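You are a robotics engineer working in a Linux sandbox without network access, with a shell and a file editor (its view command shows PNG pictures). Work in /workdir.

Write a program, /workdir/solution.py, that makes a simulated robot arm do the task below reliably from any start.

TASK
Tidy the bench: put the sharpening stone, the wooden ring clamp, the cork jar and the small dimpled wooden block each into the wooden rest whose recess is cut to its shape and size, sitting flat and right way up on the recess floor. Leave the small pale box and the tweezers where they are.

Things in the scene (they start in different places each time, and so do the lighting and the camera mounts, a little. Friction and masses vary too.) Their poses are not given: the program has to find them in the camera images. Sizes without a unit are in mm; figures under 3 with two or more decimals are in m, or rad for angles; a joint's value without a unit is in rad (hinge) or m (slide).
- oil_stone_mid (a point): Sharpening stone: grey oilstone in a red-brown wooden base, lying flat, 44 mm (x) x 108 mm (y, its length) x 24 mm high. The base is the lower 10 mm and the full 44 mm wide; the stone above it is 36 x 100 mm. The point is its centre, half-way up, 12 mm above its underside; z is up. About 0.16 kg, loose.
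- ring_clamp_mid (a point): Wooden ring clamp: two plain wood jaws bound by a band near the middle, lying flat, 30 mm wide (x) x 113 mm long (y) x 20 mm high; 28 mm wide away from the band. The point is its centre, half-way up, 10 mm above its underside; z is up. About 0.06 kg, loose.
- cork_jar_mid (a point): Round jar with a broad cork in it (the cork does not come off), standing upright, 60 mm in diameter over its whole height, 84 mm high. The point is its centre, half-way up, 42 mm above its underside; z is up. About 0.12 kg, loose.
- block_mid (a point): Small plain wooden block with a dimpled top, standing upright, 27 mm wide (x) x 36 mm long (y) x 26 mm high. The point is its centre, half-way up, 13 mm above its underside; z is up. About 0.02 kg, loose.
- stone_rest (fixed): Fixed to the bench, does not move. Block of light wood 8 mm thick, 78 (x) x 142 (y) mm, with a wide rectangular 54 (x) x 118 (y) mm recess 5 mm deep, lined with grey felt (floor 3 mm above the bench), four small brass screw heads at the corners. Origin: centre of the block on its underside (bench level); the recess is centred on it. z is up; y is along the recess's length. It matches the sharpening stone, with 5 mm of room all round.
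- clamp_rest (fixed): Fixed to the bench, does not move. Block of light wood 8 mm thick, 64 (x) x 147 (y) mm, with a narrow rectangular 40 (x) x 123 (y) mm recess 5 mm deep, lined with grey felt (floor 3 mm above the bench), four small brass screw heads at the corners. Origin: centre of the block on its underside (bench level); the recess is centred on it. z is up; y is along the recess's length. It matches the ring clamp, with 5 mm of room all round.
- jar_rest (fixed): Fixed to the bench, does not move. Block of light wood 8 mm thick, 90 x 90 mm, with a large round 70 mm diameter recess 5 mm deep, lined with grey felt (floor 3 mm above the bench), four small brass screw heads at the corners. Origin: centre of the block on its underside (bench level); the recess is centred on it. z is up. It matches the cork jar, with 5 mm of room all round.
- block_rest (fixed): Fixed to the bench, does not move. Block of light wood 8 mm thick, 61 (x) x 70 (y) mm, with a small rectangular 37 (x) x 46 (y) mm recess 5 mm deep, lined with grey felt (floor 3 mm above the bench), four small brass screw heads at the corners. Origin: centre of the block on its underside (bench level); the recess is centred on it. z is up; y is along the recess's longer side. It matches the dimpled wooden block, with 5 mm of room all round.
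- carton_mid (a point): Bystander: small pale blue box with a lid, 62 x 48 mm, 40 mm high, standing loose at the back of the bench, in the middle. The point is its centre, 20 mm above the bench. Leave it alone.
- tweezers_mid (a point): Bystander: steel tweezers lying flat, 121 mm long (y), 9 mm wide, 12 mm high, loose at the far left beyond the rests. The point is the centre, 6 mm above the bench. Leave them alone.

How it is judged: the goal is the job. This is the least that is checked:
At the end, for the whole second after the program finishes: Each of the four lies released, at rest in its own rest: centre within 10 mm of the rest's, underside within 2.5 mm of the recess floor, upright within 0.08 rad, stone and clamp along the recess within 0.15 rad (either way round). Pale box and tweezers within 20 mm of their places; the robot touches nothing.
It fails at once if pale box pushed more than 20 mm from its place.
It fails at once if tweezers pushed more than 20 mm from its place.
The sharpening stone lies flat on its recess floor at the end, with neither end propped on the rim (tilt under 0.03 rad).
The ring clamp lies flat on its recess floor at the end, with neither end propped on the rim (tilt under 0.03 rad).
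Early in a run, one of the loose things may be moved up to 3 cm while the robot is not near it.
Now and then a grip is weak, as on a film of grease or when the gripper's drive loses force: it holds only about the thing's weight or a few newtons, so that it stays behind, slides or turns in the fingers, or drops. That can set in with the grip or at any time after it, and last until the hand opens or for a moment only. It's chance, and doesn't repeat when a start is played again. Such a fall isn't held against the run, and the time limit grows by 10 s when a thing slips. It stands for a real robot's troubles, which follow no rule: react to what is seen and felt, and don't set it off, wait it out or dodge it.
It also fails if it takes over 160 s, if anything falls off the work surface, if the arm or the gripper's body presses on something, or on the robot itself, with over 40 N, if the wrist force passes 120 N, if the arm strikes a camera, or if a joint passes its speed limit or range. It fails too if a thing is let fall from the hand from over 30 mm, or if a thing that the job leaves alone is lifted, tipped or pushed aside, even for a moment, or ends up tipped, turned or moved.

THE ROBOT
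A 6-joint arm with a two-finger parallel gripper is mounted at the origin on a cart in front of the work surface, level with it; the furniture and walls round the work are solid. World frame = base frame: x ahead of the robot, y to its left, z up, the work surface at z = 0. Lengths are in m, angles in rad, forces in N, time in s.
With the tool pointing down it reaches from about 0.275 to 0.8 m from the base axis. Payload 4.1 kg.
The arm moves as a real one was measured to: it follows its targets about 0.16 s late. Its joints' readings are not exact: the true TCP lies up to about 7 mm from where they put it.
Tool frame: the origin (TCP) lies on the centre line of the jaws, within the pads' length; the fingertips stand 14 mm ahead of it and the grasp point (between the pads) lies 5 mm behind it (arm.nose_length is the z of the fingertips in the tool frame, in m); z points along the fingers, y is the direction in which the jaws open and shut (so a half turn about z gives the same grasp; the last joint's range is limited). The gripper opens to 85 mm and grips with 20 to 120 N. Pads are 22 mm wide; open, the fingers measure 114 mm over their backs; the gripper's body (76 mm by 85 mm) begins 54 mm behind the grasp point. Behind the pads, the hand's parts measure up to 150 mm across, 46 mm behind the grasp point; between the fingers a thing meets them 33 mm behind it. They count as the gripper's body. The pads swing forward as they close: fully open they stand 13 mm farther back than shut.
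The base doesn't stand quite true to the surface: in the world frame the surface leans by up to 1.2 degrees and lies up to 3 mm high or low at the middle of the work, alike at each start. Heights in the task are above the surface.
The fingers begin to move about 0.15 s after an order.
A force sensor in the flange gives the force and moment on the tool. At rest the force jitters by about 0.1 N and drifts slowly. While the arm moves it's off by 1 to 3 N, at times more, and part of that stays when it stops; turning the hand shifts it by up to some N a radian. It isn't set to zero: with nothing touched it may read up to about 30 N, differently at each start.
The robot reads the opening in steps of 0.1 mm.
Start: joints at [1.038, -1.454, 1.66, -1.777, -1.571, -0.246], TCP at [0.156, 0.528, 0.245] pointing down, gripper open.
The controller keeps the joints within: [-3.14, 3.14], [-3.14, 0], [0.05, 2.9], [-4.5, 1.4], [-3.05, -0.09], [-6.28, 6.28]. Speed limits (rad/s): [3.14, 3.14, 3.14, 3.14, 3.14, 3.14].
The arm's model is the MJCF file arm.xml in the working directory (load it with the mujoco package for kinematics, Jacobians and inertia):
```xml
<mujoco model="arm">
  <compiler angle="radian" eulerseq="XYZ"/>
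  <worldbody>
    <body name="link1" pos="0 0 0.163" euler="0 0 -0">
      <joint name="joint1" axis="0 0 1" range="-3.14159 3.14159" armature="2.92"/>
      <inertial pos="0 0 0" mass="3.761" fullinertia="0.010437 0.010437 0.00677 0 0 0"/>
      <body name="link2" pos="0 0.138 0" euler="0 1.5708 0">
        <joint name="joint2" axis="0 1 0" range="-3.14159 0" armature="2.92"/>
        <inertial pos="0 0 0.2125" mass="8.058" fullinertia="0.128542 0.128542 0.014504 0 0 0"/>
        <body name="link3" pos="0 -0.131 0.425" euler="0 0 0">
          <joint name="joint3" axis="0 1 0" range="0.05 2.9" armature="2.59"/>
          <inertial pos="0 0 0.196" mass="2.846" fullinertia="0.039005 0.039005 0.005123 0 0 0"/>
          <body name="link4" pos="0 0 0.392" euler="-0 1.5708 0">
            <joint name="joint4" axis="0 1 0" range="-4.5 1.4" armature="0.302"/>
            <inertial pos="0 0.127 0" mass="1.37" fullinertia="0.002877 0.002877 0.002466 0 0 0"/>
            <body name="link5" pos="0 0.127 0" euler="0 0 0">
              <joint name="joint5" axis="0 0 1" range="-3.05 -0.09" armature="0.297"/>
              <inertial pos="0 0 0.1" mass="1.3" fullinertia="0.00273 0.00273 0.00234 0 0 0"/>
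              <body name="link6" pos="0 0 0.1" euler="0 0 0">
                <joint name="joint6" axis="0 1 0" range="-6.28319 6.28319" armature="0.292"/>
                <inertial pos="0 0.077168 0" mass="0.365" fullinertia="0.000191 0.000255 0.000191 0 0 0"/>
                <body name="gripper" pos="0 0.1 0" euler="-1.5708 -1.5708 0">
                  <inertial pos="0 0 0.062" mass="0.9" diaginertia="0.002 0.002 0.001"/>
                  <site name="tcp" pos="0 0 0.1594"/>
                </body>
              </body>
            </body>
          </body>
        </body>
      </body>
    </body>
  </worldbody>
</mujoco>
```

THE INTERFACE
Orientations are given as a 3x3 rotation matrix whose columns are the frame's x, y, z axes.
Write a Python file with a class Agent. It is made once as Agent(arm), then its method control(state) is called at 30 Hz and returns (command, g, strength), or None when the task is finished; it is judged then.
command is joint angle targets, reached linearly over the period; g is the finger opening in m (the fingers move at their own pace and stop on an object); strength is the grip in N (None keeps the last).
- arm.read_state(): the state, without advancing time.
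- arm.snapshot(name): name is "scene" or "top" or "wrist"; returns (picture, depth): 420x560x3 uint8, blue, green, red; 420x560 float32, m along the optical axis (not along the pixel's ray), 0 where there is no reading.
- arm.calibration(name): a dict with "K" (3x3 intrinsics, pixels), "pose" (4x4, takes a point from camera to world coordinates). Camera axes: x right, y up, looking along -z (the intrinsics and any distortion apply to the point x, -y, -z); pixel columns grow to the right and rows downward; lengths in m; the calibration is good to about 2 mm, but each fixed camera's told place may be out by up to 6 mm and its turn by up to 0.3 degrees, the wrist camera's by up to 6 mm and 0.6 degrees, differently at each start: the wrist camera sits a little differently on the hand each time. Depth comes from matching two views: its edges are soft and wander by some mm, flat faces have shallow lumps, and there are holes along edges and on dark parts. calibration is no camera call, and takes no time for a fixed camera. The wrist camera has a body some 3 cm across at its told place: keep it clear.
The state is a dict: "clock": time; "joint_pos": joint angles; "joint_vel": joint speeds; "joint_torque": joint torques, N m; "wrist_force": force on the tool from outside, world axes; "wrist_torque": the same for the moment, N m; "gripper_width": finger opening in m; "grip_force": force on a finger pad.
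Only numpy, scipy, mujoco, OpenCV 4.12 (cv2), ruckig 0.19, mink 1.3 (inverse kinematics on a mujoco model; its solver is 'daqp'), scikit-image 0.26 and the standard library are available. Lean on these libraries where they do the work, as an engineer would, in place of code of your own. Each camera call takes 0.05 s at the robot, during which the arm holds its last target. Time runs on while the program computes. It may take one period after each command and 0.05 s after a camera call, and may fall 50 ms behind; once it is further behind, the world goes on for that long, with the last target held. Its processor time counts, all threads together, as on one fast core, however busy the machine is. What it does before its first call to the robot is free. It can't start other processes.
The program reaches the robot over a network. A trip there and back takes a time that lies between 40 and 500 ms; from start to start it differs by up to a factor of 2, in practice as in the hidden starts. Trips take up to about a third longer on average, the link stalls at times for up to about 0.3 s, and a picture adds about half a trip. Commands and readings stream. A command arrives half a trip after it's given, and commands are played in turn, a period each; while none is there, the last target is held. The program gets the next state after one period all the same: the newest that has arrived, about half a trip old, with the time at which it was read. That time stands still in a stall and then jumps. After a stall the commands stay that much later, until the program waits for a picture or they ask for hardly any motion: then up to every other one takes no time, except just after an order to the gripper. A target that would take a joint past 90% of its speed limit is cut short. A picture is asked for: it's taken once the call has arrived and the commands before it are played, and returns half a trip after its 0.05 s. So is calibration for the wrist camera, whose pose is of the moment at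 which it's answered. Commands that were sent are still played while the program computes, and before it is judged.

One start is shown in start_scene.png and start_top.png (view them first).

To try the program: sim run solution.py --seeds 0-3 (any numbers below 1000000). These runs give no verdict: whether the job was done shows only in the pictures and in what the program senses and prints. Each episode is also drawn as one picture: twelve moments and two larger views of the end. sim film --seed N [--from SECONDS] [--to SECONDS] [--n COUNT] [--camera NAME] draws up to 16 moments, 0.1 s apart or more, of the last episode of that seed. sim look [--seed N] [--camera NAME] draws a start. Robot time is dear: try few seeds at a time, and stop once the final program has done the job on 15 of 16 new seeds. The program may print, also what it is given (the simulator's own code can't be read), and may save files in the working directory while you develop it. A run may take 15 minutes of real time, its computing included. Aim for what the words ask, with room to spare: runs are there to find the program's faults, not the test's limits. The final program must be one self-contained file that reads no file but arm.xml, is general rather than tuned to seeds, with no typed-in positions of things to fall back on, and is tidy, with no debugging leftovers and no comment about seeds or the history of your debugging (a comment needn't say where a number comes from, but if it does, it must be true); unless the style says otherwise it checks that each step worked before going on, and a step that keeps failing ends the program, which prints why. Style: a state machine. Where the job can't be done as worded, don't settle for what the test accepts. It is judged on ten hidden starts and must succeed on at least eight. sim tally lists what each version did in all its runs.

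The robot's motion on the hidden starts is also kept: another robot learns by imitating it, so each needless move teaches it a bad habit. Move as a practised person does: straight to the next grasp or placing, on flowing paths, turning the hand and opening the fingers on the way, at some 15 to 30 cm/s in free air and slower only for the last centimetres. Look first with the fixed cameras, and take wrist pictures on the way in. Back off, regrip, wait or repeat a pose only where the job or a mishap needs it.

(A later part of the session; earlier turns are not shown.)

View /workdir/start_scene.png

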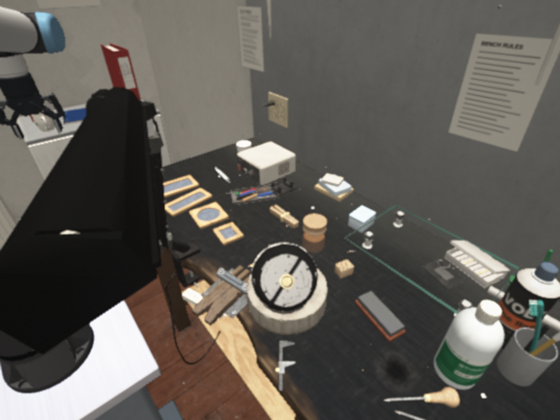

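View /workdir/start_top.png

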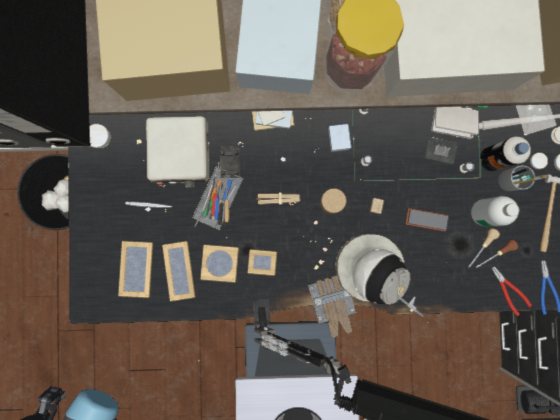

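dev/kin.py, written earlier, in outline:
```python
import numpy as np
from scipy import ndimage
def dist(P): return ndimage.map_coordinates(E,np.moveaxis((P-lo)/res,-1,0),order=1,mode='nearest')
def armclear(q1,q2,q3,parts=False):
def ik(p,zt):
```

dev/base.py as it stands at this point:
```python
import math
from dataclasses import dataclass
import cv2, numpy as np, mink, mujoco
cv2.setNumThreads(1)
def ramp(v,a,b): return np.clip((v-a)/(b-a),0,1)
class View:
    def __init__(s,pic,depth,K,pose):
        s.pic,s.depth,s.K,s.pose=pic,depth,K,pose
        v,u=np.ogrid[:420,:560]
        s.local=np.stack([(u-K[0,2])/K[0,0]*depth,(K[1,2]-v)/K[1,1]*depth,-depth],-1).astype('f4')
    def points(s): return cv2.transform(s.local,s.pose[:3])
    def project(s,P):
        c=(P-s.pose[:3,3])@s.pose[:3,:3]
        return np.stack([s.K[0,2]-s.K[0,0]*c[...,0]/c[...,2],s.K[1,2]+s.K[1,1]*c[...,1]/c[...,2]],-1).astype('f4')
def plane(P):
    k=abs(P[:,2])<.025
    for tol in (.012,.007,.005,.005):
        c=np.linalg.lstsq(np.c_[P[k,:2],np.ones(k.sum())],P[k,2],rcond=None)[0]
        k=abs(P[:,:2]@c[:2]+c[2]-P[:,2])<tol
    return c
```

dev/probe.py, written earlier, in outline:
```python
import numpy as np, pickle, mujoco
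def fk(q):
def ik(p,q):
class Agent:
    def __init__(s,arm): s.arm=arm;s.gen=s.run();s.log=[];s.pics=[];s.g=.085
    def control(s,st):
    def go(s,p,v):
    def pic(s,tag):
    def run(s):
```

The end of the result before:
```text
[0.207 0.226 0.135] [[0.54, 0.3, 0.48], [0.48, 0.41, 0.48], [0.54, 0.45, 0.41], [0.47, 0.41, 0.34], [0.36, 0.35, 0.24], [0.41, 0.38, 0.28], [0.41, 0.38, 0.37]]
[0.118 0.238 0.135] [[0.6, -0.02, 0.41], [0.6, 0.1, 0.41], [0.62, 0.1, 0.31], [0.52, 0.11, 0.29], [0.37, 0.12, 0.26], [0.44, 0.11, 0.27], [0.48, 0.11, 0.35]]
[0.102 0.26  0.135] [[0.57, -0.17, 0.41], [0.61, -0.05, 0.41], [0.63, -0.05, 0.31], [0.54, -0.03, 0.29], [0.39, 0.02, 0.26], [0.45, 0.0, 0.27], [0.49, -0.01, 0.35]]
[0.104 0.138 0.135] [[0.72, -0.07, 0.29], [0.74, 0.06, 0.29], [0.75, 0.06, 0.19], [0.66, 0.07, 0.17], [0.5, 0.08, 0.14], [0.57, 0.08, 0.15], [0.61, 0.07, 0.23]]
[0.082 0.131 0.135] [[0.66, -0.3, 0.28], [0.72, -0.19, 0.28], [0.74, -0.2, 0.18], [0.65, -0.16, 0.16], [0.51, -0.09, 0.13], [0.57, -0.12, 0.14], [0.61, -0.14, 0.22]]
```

```bash
cd /workdir; sim run dev/probe4.py --seeds 2; cp data/probe.pkl data/probe4.pkl
```

```text
seed 2: ran (118.47 s)
  peaks (forces smoothed over 0.04 s; joint_speed as a share of its limit): {'wrist_N': 1.18, 'joint_speed': 0.62}
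  printed:
    26.7 n 599 contact [-0.3015 -1.02  ] last [[0.0, 0.1, -0.0], [-0.1, 0.1, -0.1], [0.0, 0.0, -0.0], [-0.0, 0.0, -0.1]] peak [ 1.2 -0.   0. ]
    40.375 n 339 contact [-0.2102 -0.9001] last [[-0.7, 0.3, 0.1], [-0.7, 0.4, 0.1], [-0.8, 0.4, 0.1], [-0.9, 0.5, 0.1]] peak [-2.8  1.4  0.4]
    59.8083 n 522 contact [-0.2183 -0.78  ] last [[-0.4, -0.1, -0.0], [-0.7, -0.1, 0.0], [-0.9, -0.2, 0.0], [-1.0, -0.3, 0.0]] peak [-6.3 -1.5  0. ]
    81.8417 n 599 contact [-0.2569 -0.69  ] last [[-0.0, -0.0, -0.0], [0.0, 0.0, 0.0], [0.0, 0.0, 0.0], [-0.0, 0.1, 0.1]] peak [ 2.1 -0.  -0. ]
    101.3333 n 501 contact [-0.2499 -0.7384] last [[-0.3, -0.3, -0.0], [-0.4, -0.6, -0.0], [-0.6, -0.8, 0.0], [-1.0, -1.5, -0.0]] peak [-4.6 -6.6  0.1]
    108.8583 n 153 contact [-0.4373 -0.6033] last [[-0.4, 0.2, 0.0], [-0.6, 0.2, 0.0], [-1.0, 0.4, 0.0], [-1.4, 0.6, 0.0]] peak [-8.7  3.3  0. ]
    116.025 n 154 contact [-0.364  -0.6383] last [[-0.0, -0.4, 0.0], [-0.1, -0.6, -0.0], [-0.1, -0.8, -0.0], [-0.2, -1.1, -0.0]] peak [-1.1 -5.3 -0. ]
seed 2 drawn, picture: /workdir/pics/film_12_2.png
1 run
```

```bash
cd /workdir; cat > dev/fitlamp.py <<'E'
import sys,warnings; sys.path.insert(0,'dev');warnings.simplefilter('ignore')
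from kin import *
from scipy.optimize import least_squares
def caps(q):
    q1,q2,q3=q;f=np.array([np.cos(q1),np.sin(q1),0]);l=np.array([-f[1],f[0],0]);z=np.array([0,0,1.])
    d=lambda t:f*np.cos(t)-z*np.sin(t);S=z*.163;El=S+.425*d(q2)
    return [(S+.138*l,S+.138*l+.4*d(q2),.05),(El+.027*l,El+.147*l,.055),(El+.007*l+.01*d(q2+q3),El+.007*l+.39*d(q2+q3),.038)]
def clear(q,L):
    out=[]
    for a,b,r in caps(q):
        o=[]
        for s in L:
            P=np.linspace(s[:3],s[3:6],60);t=np.clip((P-a)@(b-a)/((b-a)@(b-a)),0,1);o.append(np.linalg.norm(P-a-t[:,None]*(b-a),axis=1).min()-r-s[6])
        out.append(o)
    return np.array(out)
Q=lambda a,b,p=.3:np.array([a,b,p-b])
C=[(Q(-.378,-.5),(-6.4,1.7),1),(Q(-.4362,-.6032),(-7.2,2.5),1),(Q(-.4427,-.6174),(-3.9,.9),1),(Q(-.364,-.6372),(-.9,-4.7),1),(Q(-.4322,-.6243),(.1,-4.6),1),
(Q(-.209,-.9),(-2.8,1.4),1),(Q(-.217,-.78),(-6.3,-1.5),1),(Q(-.25,-.7374),(-4.6,-6.6),1),(Q(-.18,-.92,.45),None,.2),
(np.ravel(ik(np.array([[.441,.105,.082]]),np.array([0,0,-1.]))),None,.2),(np.ravel(ik(np.array([[.54,-.36,.209]]),np.array([0,0,-1.]))),None,.5)]
F=[Q(-.3015,-1.02),Q(-.257,-.69),Q(-.25,-.637)]
L0=np.array([[.28,.075,.07,.272,-.058,.385,.02],[.275,-.07,.385,.273,-.078,.44,.018],[.278,-.06,.43,.22,-.068,.46,.013],[.222,-.11,.462,.122,-.44,.49,.03]])
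def res(x):
    L=x.reshape(-1,7);r=[]
    for q,t,w in C:
        c=clear(q,L).min();r.append(c*w/.0005)
        if t:
            g=np.array([clear(q+e,L).min()-c for e in np.eye(3)[:2]*1e-4]);t=-np.array(t)
            r.append(((np.arctan2(g[1],g[0])-np.arctan2(-t[1],-t[0])*0-np.arctan2(*(np.array(t)*[1,1])[::-1])+np.pi)%(2*np.pi)-np.pi)*0)
    r+=[min(clear(q,L).min(),0)/.0005 for q in F]
    return np.r_[r,(x-L0.ravel())/.006]
x=least_squares(res,L0.ravel(),x_scale=.01).x;L=x.reshape(-1,7);np.set_printoptions(suppress=True,linewidth=150);print(L.round(4));print(((L-L0)*1e3).round(1))
for q,t,w in C+[(f,None,0) for f in F]:
    c=clear(q,L);g=np.array([clear(q+e,L).min()-c.min() for e in np.eye(3)[:2]*1e-4])*1e4
    print(q.round(3),round(c.min()*1e3,1),np.unravel_index(c.argmin(),c.shape),g.round(2),t)
for q2 in np.arange(-.5,-1.1,-.02):
    q1=np.arange(.1,-.5,-.002);c=np.array([clear(Q(a,q2,.55),L).min() for a in q1]);print(round(q2,2),[round(q1[np.argmax(c<m)],3) for m in (0,.003,.006,.012)])
E
python dev/fitlamp.py
cat > dev/hand.py <<'E'
import pickle,glob,sys; sys.path.insert(0,'dev')
from base import *
from probe import fk
D=[pickle.load(open(f,'rb')) for f in sorted(glob.glob('data/cap_*.pkl'))]
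ims=[np.full((700,900,3),255,'u1') for _ in range(3)];S=5000
for i,d in enumerate(D[:3]):
    (im,z),cal=d['wrist'];T=np.linalg.inv(fk(d['st']['joint_pos']))@cal['pose'];P=View(im,z,cal['K'],T).points()
    ok=(z>0)&(z<.17)&(cv2.dilate(z,np.ones((3,3)))-cv2.erode(z,np.ones((3,3)))<.004);x,y,z=P[ok].T
    col=[(255,0,0),(0,160,0),(0,0,255)][i]
    c=lambda a,n:np.clip((a*S).astype(int),0,n-1)
    if i==0: ims[0][c(.02-z,700),c(y+.09,900)]=cv2.applyColorMap((ramp(x,-.01,.04)*255).astype('u1')[:,None],cv2.COLORMAP_TURBO)[:,0]
    ims[1][c(.02-z,700),c(x+.09,900)]=col
    k=z>-.03;ims[2][c(.07-x[k],700),c(y[k]+.09,900)]=col
for im in ims: im[::50]=200;im[:,::50]=200;im[:,450]=0;im[100]=0
cv2.imwrite('data/a.png',np.vstack([np.hstack(ims[:2]),np.hstack([ims[2],ims[2]*0])]))
E
python dev/hand.py
```

View /workdir/data/a.png

```text
[[ 0.2778  0.0686  0.0674  0.2671 -0.0612  0.3841  0.0091]
 [ 0.2801 -0.0724  0.3862  0.2547 -0.0727  0.4378  0.0062]
 [ 0.2603 -0.0564  0.4123  0.2209 -0.0647  0.464   0.0096]
 [ 0.2207 -0.1099  0.458   0.1215 -0.44    0.4884  0.0241]]
[[ -2.2  -6.4  -2.6  -4.9  -3.2  -0.9 -10.9]
 [  5.1  -2.4   1.2 -18.3   5.3  -2.2 -11.8]
 [-17.7   3.6 -17.7   0.9   3.3   4.   -3.4]
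 [ -1.3   0.1  -4.   -0.5   0.   -1.6  -5.9]]
[-0.378 -0.5    0.8  ] -0.0 (np.int64(0), np.int64(0)) [ 0.25 -0.11] (-6.4, 1.7)
[-0.436 -0.603  0.903] -1.4 (np.int64(0), np.int64(0)) [ 0.25 -0.13] (-7.2, 2.5)
[-0.443 -0.617  0.917] -1.1 (np.int64(0), np.int64(0)) [ 0.25 -0.13] (-3.9, 0.9)
[-0.364 -0.637  0.937] 0.3 (np.int64(1), np.int64(1)) [-0.03  0.09] (-0.9, -4.7)
[-0.432 -0.624  0.924] 2.5 (np.int64(0), np.int64(0)) [ 0.25 -0.14] (0.1, -4.6)
[-0.209 -0.9    1.2  ] -0.1 (np.int64(1), np.int64(2)) [0.16 0.01] (-2.8, 1.4)
[-0.217 -0.78   1.08 ] 0.6 (np.int64(1), np.int64(2)) [0.12 0.01] (-6.3, -1.5)
[-0.25  -0.737  1.037] -1.6 (np.int64(1), np.int64(2)) [0.07 0.04] (-4.6, -6.6)
[-0.18 -0.92  1.37] 4.7 (np.int64(1), np.int64(2)) [0.18 0.  ] None
[-0.066 -1.506  2.183] -0.2 (np.int64(2), np.int64(2)) [0.25 0.01] None
[-0.796 -1.201  1.435] -0.2 (np.int64(2), np.int64(3)) [ 0.06 -0.2 ] None
[-0.302 -1.02   1.32 ] 1.2 (np.int64(1), np.int64(2)) [ 0.08 -0.25] None
[-0.257 -0.69   0.99 ] 0.9 (np.int64(1), np.int64(1)) [0.13 0.07] None
[-0.25  -0.637  0.937] 5.1 (np.int64(1), np.int64(1)) [0.12 0.05] None
-0.5 [np.float64(-0.378), np.float64(-0.366), np.float64(-0.354), np.float64(-0.33)]
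-0.52 [np.float64(-0.388), np.float64(-0.376), np.float64(-0.364), np.float64(-0.34)]
-0.54 [np.float64(-0.398), np.float64(-0.386), np.float64(-0.374), np.float64(-0.35)]
-0.56 [np.float64(-0.408), np.float64(-0.396), np.float64(-0.384), np.float64(-0.286)]
-0.58 [np.float64(-0.42), np.float64(-0.408), np.float64(-0.396), np.float64(-0.244)]
-0.6 [np.float64(-0.43), np.float64(-0.418), np.float64(-0.274), np.float64(-0.224)]
-0.62 [np.float64(-0.44), np.float64(-0.284), np.float64(-0.252), np.float64(-0.21)]
-0.64 [np.float64(-0.31), np.float64(-0.268), np.float64(-0.242), np.float64(-0.204)]
-0.66 [np.float64(-0.286), np.float64(-0.256), np.float64(-0.234), np.float64(-0.198)]
-0.68 [np.float64(-0.272), np.float64(-0.248), np.float64(-0.228), np.float64(-0.174)]
-0.7 [np.float64(-0.26), np.float64(-0.23), np.float64(-0.2), np.float64(-0.158)]
-0.72 [np.float64(-0.242), np.float64(-0.21), np.float64(-0.186), np.float64(-0.146)]
-0.74 [np.float64(-0.23), np.float64(-0.202), np.float64(-0.178), np.float64(-0.142)]
-0.76 [np.float64(-0.226), np.float64(-0.2), np.float64(-0.178), np.float64(-0.14)]
-0.78 [np.float64(-0.224), np.float64(-0.2), np.float64(-0.178), np.float64(-0.142)]
-0.8 [np.float64(-0.22), np.float64(-0.198), np.float64(-0.178), np.float64(-0.142)]
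-0.82 [np.float64(-0.218), np.float64(-0.198), np.float64(-0.178), np.float64(-0.142)]
-0.84 [np.float64(-0.216), np.float64(-0.196), np.float64(-0.178), np.float64(-0.142)]
-0.86 [np.float64(-0.214), np.float64(-0.194), np.float64(-0.176), np.float64(-0.142)]
-0.88 [np.float64(-0.212), np.float64(-0.192), np.float64(-0.176), np.float64(-0.142)]
-0.9 [np.float64(-0.21), np.float64(-0.192), np.float64(-0.174), np.float64(-0.142)]
-0.92 [np.float64(-0.208), np.float64(-0.19), np.float64(-0.174), np.float64(-0.142)]
-0.94 [np.float64(-0.212), np.float64(-0.194), np.float64(-0.176), np.float64(-0.144)]
-0.96 [np.float64(-0.22), np.float64(-0.202), np.float64(-0.184), np.float64(-0.15)]
-0.98 [np.float64(-0.238), np.float64(-0.218), np.float64(-0.198), np.float64(-0.16)]
-1.0 [np.float64(-0.268), np.float64(-0.242), np.float64(-0.214), np.float64(-0.168)]
-1.02 [np.float64(-0.318), np.float64(-0.248), np.float64(-0.216), np.float64(-0.168)]
-1.04 [np.float64(-0.322), np.float64(-0.248), np.float64(-0.214), np.float64(-0.168)]
-1.06 [np.float64(-0.32), np.float64(-0.244), np.float64(-0.212), np.float64(-0.166)]
-1.08 [np.float64(-0.292), np.float64(-0.24), np.float64(-0.21), np.float64(-0.164)]
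-1.1 [np.float64(-0.276), np.float64(-0.234), np.float64(-0.204), np.float64(-0.16)]
```

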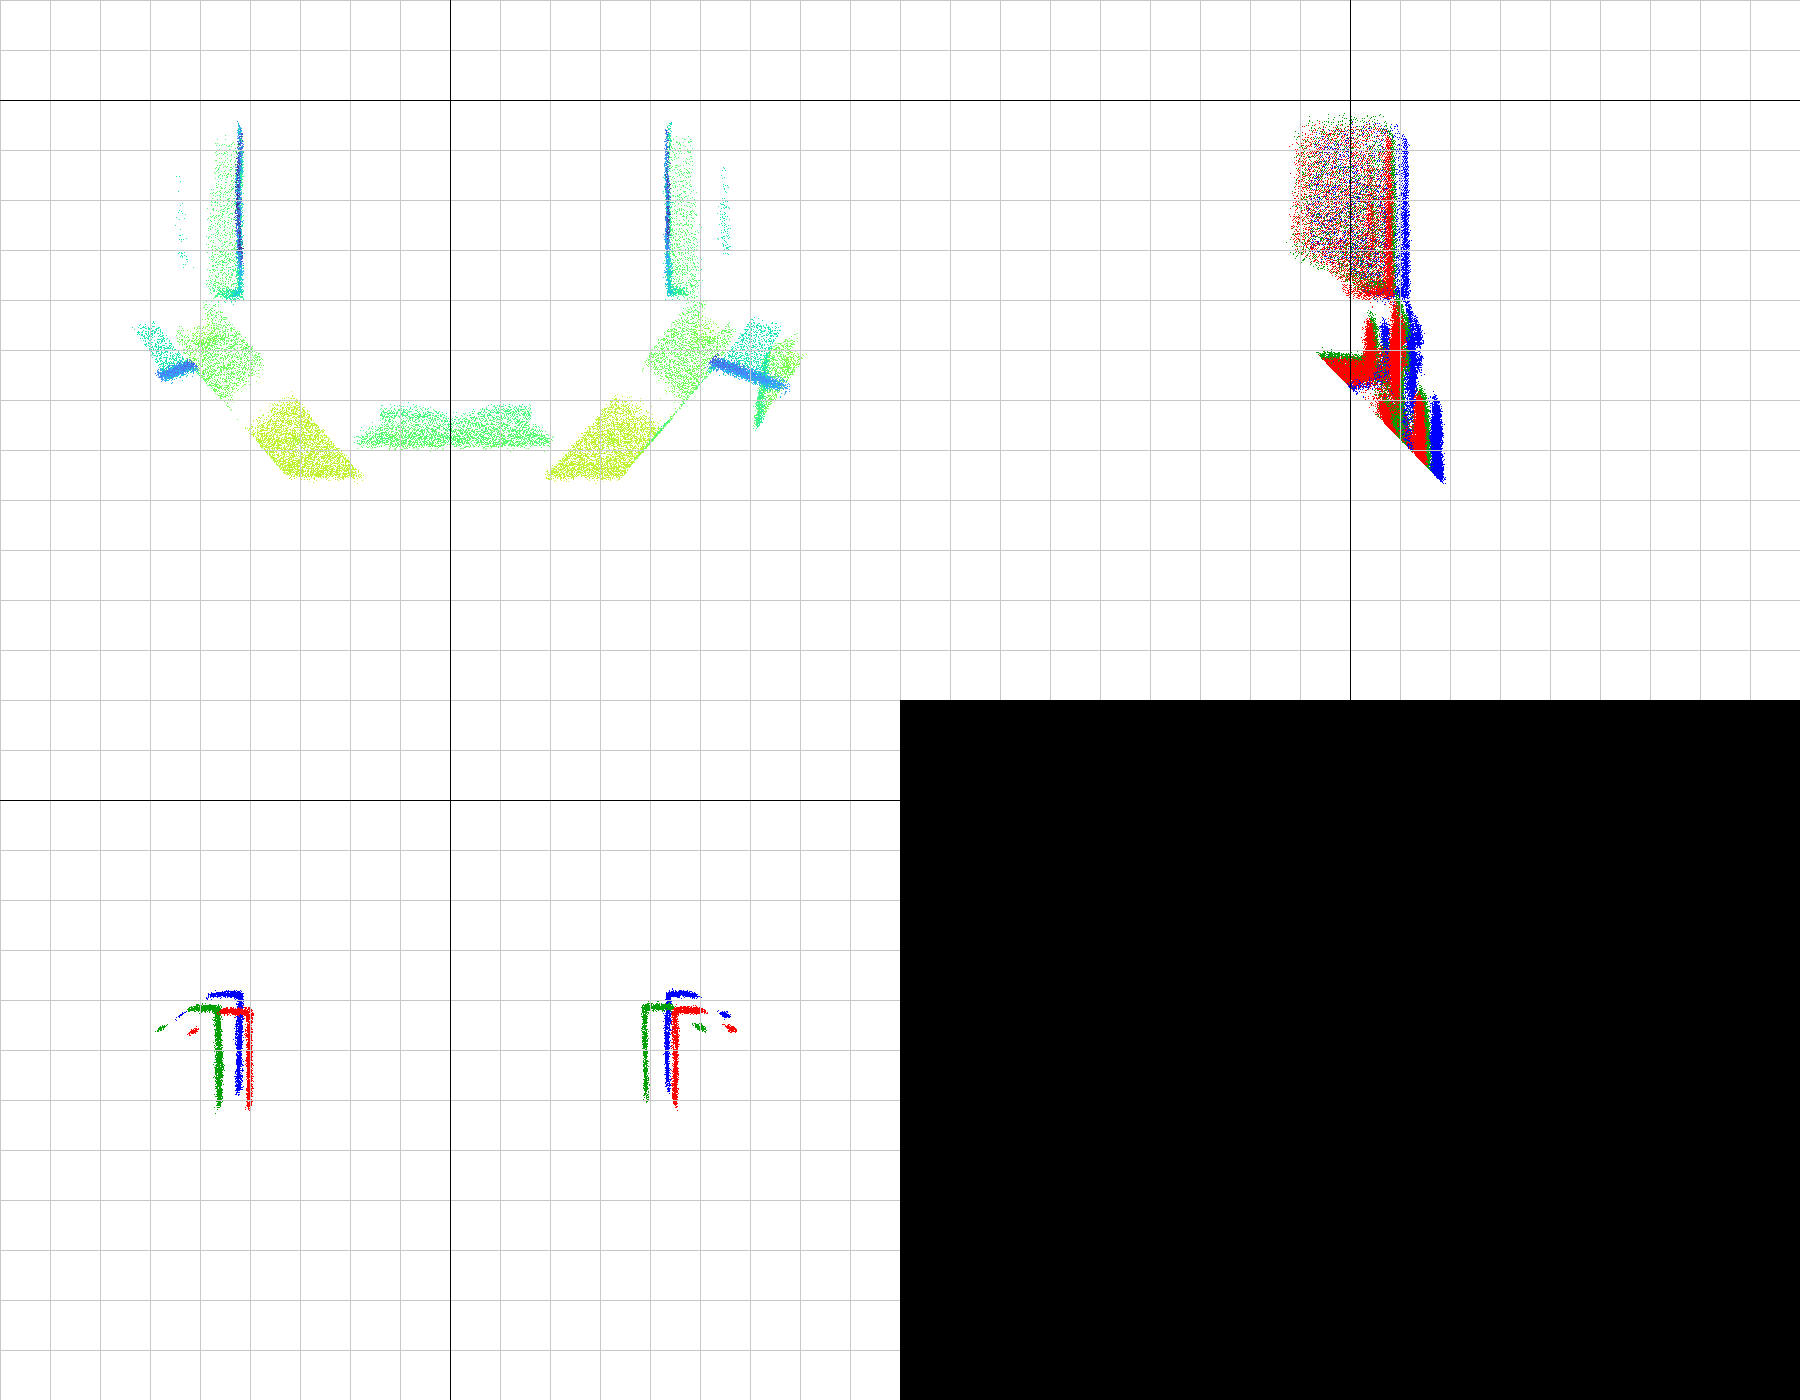

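```bash
cd /workdir; cat > dev/reach.py <<'E'
import sys,warnings; sys.path.insert(0,'dev');warnings.simplefilter('ignore')
from kin import *
np.set_printoptions(suppress=True,linewidth=160)
def lamp(q1,q2):
    def side(a,b):
        a=np.array(a);d=np.array(b)-a;d/=np.linalg.norm(d);return ((q1-a[0])*-d[1]+(q2-a[1])*d[0])*.3
    up=side((-.378,-.5),(-.4427,-.6174))
    el=np.maximum.reduce([side((-.432,-.6243),(-.364,-.6372)),side((-.27,-.655),(-.195,-.76)),(q1+.195)*.3])
    return np.minimum(up,el)
def seg(P,a,b):
    t=np.clip(((P-a)*(b-a)).sum(-1)/((b-a)**2).sum(-1),0,1);return np.linalg.norm(P-a-t[...,None]*(b-a),axis=-1)
def ev(p,az,el,roll):
    h=np.stack([np.cos(az),np.sin(az),0*az],-1);z=np.array([0,0,1.])
    zt=-(h*np.cos(el)[...,None]+z*np.sin(el)[...,None]);xt=-h*np.sin(el)[...,None]+z*np.cos(el)[...,None];yt=np.cross(zt,xt)
    xt,yt=xt*np.cos(roll)+yt*np.sin(roll),yt*np.cos(roll)-xt*np.sin(roll)
    q=ik(p,zt);l=np.stack([-np.sin(q[0]),np.cos(q[0]),0*q[0]],-1);a=np.cross(zt,l);a/=np.linalg.norm(a,axis=-1)[...,None]
    w=p-.2594*zt;w1=w-.1*a;cam=p+.068*xt+.004*yt-.128*zt
    cc=seg(cam,w1-.16*l,w1)-.04-.02
    body=np.min([(p-.08*zt-.018*xt+s*.022*yt)[...,2]-.02 for s in(-1,1)],0)
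    return np.nan_to_num(np.array([lamp(q[0],q[1]),cc,body]),nan=-1),q
az,el=np.radians(np.mgrid[10:80:.25,5:60:.25])
for p in [(.56,-.30,.025),(.55,-.32,.025),(.54,-.33,.025),(.53,-.34,.025),(.56,-.34,.05),(.545,-.345,.05),(.53,-.35,.05),(.53,-.35,.035),(.53,-.35,.065),(.52,-.36,.05)]:
  for roll in (-.5,-.25,0,.25,.5):
    c,q=ev(np.array(p),az,el,roll);ok=(c[0]>.003)&(c[2]>.004)
    k=np.argmax(np.where(ok,c[1],-9));ok&=c[1]>.003
    print(p,'L %.3f'%(p[0]*.403+p[1]*.915),roll,np.degrees([az.flat[k],el.flat[k]]),c.reshape(3,-1)[:,k].round(3),'az range',np.degrees([az[ok].min(),az[ok].max()]) if ok.any() else None) if roll<=0 or p[1]==-.3 else 0
E
python dev/reach.py
```

```text
(0.56, -0.3, 0.025) L -0.049 -0.5 [27.5 32. ] [0.003 0.028 0.025] az range [27.5  47.75]
(0.56, -0.3, 0.025) L -0.049 -0.25 [79.75 15.5 ] [0.007 0.082 0.004] az range [27.5  79.75]
(0.56, -0.3, 0.025) L -0.049 0 [79.75 12.  ] [0.024 0.075 0.004] az range [27.5  79.75]
(0.56, -0.3, 0.025) L -0.049 0.25 [79.75 15.5 ] [0.007 0.053 0.004] az range [27.5  79.75]
(0.56, -0.3, 0.025) L -0.049 0.5 [27.5 32. ] [0.003 0.041 0.025] az range [27.5  47.75]
(0.55, -0.32, 0.025) L -0.071 -0.5 [33.5 26.5] [0.003 0.018 0.017] az range [33.5  45.25]
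(0.55, -0.32, 0.025) L -0.071 -0.25 [79.75 15.5 ] [0.01  0.087 0.004] az range [33.5  79.75]
(0.55, -0.32, 0.025) L -0.071 0 [79.75 12.  ] [0.016 0.081 0.004] az range [33.5  79.75]
(0.54, -0.33, 0.025) L -0.084 -0.5 [36.75 22.25] [0.003 0.012 0.011] az range [36.5 42.5]
(0.54, -0.33, 0.025) L -0.084 -0.25 [79.75 15.5 ] [0.011 0.09  0.004] az range [36.5  79.75]
(0.54, -0.33, 0.025) L -0.084 0 [79.75 12.  ] [0.009 0.083 0.004] az range [36.5  79.75]
(0.53, -0.34, 0.025) L -0.098 -0.5 [40.   17.75] [0.003 0.006 0.004] az range [40. 40.]
(0.53, -0.34, 0.025) L -0.098 -0.25 [79.75 15.5 ] [0.009 0.092 0.004] az range [76.   79.75]
(0.53, -0.34, 0.025) L -0.098 0 [79.75 12.5 ] [0.003 0.085 0.005] az range [71.5  79.75]
(0.56, -0.34, 0.05) L -0.085 -0.5 [79.75  8.25] [0.003 0.107 0.015] az range [37.5  79.75]
(0.56, -0.34, 0.05) L -0.085 -0.25 [79.75  8.25] [0.003 0.101 0.019] az range [37.5  79.75]
(0.56, -0.34, 0.05) L -0.085 0 [79.75  8.25] [0.003 0.092 0.024] az range [37.5  79.75]
(0.545, -0.345, 0.05) L -0.096 -0.5 [79.75  9.75] [0.003 0.107 0.018] az range [39.5  79.75]
(0.545, -0.345, 0.05) L -0.096 -0.25 [79.75  9.75] [0.003 0.1   0.021] az range [69.25 79.75]
(0.545, -0.345, 0.05) L -0.096 0 [79.5  9.5] [0.003 0.09  0.025] az range [69.25 79.75]
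(0.53, -0.35, 0.05) L -0.107 -0.5 [79.75 11.25] [0.003 0.107 0.02 ] az range [68.5  79.75]
(0.53, -0.35, 0.05) L -0.107 -0.25 [79.75 11.25] [0.003 0.099 0.023] az range [68.5  79.75]
(0.53, -0.35, 0.05) L -0.107 0 [79.75 11.25] [0.003 0.089 0.028] az range [68.5  79.75]
(0.53, -0.35, 0.035) L -0.107 -0.5 [79.75 13.5 ] [0.003 0.105 0.008] az range [70.75 79.75]
(0.53, -0.35, 0.035) L -0.107 -0.25 [79.75 13.5 ] [0.003 0.096 0.011] az range [69.   79.75]
(0.53, -0.35, 0.035) L -0.107 0 [79.75 13.5 ] [0.003 0.085 0.016] az range [67.75 79.75]
(0.53, -0.35, 0.065) L -0.107 -0.5 [79.75  9.5 ] [0.004 0.109 0.032] az range [69.5  79.75]
(0.53, -0.35, 0.065) L -0.107 -0.25 [79.75  9.5 ] [0.004 0.102 0.036] az range [69.5  79.75]
(0.53, -0.35, 0.065) L -0.107 0 [79.5   9.25] [0.003 0.093 0.04 ] az range [69.5  79.75]
(0.52, -0.36, 0.05) L -0.120 -0.5 [78.75 13.75] [0.003 0.105 0.023] az range [67.5  78.75]
(0.52, -0.36, 0.05) L -0.120 -0.25 [78.75 13.75] [0.003 0.097 0.027] az range [67.5  78.75]
(0.52, -0.36, 0.05) L -0.120 0 [78.75 13.75] [0.003 0.085 0.032] az range [67.5  78.75]
```

```bash
cd /workdir; python - <<'E'
s=open('dev/reach.py').read()
s=s[:s.index("az,el=np.radians")]+'''
az,el=np.radians(np.mgrid[25:58:.2,8:40:.2])
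if __name__=='__main__':
 for z in (.025,.035,.05):
  for y in (-.32,-.33,-.34,-.35):
   for x in (.53,.56):
    p=(x,y,z);o=[]
    for roll in (0,-.15,-.3):
        c,q=ev(np.array(p),az,el,roll);ok=(c[0]>.002)&(c[2]>.003)
        k=np.argmax(np.where(ok,c[1],-9));o.append('az %.0f el %.0f cam %5.1f'%(*np.degrees([az.flat[k],el.flat[k]]),(c[1].flat[k]+.06)*1e3 if ok.any() else -1))
    print(p,'L %.3f'%(p[0]*.403+p[1]*.915),' | '.join(o))
'''
open('dev/reach.py','w').write(s)
E
python dev/reach.py
```

```text
(0.53, -0.32, 0.025) L -0.079 az 33 el 23 cam  70.4 | az 33 el 23 cam  68.5 | az 33 el 23 cam  69.0
(0.56, -0.32, 0.025) L -0.067 az 32 el 30 cam  76.1 | az 32 el 30 cam  75.5 | az 32 el 30 cam  77.2
(0.53, -0.33, 0.025) L -0.088 az 36 el 21 cam  64.3 | az 36 el 21 cam  63.1 | az 36 el 21 cam  64.5
(0.56, -0.33, 0.025) L -0.076 az 35 el 28 cam  70.4 | az 35 el 28 cam  70.6 | az 35 el 28 cam  73.3
(0.53, -0.34, 0.025) L -0.098 az 39 el 19 cam  58.0 | az 39 el 19 cam  57.7 | az 39 el 19 cam  60.3
(0.56, -0.34, 0.025) L -0.085 az 38 el 26 cam  65.2 | az 38 el 26 cam  66.4 | az 38 el 26 cam  70.1
(0.53, -0.35, 0.025) L -0.107 az 42 el 17 cam  52.1 | az 42 el 17 cam  53.2 | az 42 el 17 cam  57.2
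(0.56, -0.35, 0.025) L -0.095 az 41 el 24 cam  60.0 | az 41 el 24 cam  62.3 | az 41 el 24 cam  67.3
(0.53, -0.32, 0.035) L -0.079 az 32 el 22 cam  70.6 | az 32 el 22 cam  68.3 | az 32 el 22 cam  68.5
(0.56, -0.32, 0.035) L -0.067 az 32 el 29 cam  76.3 | az 32 el 29 cam  75.4 | az 32 el 29 cam  76.7
(0.53, -0.33, 0.035) L -0.088 az 35 el 20 cam  64.8 | az 35 el 20 cam  63.2 | az 35 el 20 cam  64.1
(0.56, -0.33, 0.035) L -0.076 az 35 el 27 cam  70.5 | az 35 el 27 cam  70.3 | az 35 el 27 cam  72.6
(0.53, -0.34, 0.035) L -0.098 az 38 el 18 cam  58.4 | az 38 el 18 cam  57.6 | az 38 el 18 cam  59.6
(0.56, -0.34, 0.035) L -0.085 az 37 el 25 cam  65.0 | az 37 el 25 cam  65.6 | az 37 el 25 cam  68.8
(0.53, -0.35, 0.035) L -0.107 az 42 el 16 cam  52.1 | az 42 el 16 cam  52.4 | az 42 el 16 cam  55.8
(0.56, -0.35, 0.035) L -0.095 az 40 el 23 cam  59.7 | az 40 el 23 cam  61.5 | az 40 el 23 cam  66.0
(0.53, -0.32, 0.05) L -0.079 az 31 el 21 cam  71.6 | az 31 el 21 cam  68.9 | az 31 el 21 cam  68.5
(0.56, -0.32, 0.05) L -0.067 az 31 el 28 cam  76.6 | az 31 el 28 cam  75.2 | az 31 el 28 cam  76.1
(0.53, -0.33, 0.05) L -0.088 az 34 el 19 cam  65.4 | az 34 el 19 cam  63.1 | az 34 el 19 cam  63.4
(0.56, -0.33, 0.05) L -0.076 az 34 el 26 cam  71.1 | az 34 el 26 cam  70.3 | az 34 el 26 cam  71.9
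(0.53, -0.34, 0.05) L -0.098 az 37 el 17 cam  59.3 | az 37 el 17 cam  57.6 | az 37 el 17 cam  58.8
(0.56, -0.34, 0.05) L -0.085 az 36 el 24 cam  65.4 | az 36 el 24 cam  65.3 | az 36 el 24 cam  67.9
(0.53, -0.35, 0.05) L -0.107 az 41 el 14 cam  52.7 | az 41 el 14 cam  51.9 | az 41 el 14 cam  54.2
(0.56, -0.35, 0.05) L -0.095 az 39 el 22 cam  59.6 | az 39 el 22 cam  60.6 | az 39 el 22 cam  64.3
```

```bash
cd /workdir; cat > dev/v5.py <<'E'
import pickle,glob,sys; sys.path.insert(0,'dev')
from base import *
D=[pickle.load(open(f,'rb')) for f in sorted(glob.glob('data/cap_*.pkl'))]
out=[]
for c in ['top','scene']:
    d=D[2];(im,z),cal=d[c];P=View(im,z,cal['K'],cal['pose']).points()
    Q=P[::3,::3][z[::3,::3]>0];pl=plane(Q[Q[:,0]>.32]);h=P[...,2]-P[...,:2]@pl[:2]-pl[2]
    sl=(slice(100,240),slice(310,500)) if c=='top' else (slice(190,330),slice(320,510))
    H=cv2.applyColorMap((ramp(h,0,.06)*255).astype('u1'),cv2.COLORMAP_TURBO);H[z==0]=0
    out.append(np.hstack([(255*(im[sl]/255)**.6).astype('u1'),H[sl]]))
    for n,(x,y) in dict(knob=(.712,-.195),knob2=(.685,-.455),edge=(.66,-.3),bag=(.735,-.4),tray=(.6,.18),ballbase=(.5,-.2)).items():
        k=(np.hypot(P[...,0]-x,P[...,1]-y)<.025)&(z>0);print(c,n,np.percentile(h[k],[50,90,99]).round(3))
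cv2.imwrite('data/a.png',cv2.resize(np.vstack(out),None,fx=5,fy=5,interpolation=cv2.INTER_CUBIC))
# triangulate plate corner
E
python dev/v5.py
```

View /workdir/data/a.png

```text
top knob [0.622 0.695 0.723]
top knob2 [0.005 0.036 0.043]
top edge [0.005 0.012 0.018]
top bag [0.048 0.63  0.636]
top tray [0.018 0.024 0.029]
top ballbase [0.048 0.104 0.133]
scene knob [0.008 0.039 0.044]
scene knob2 [0.007 0.044 0.058]
scene edge [-0.001  0.015  0.025]
scene bag [0.041 0.046 0.048]
scene tray [0.017 0.021 0.022]
scene ballbase [0.072 0.109 0.122]
```

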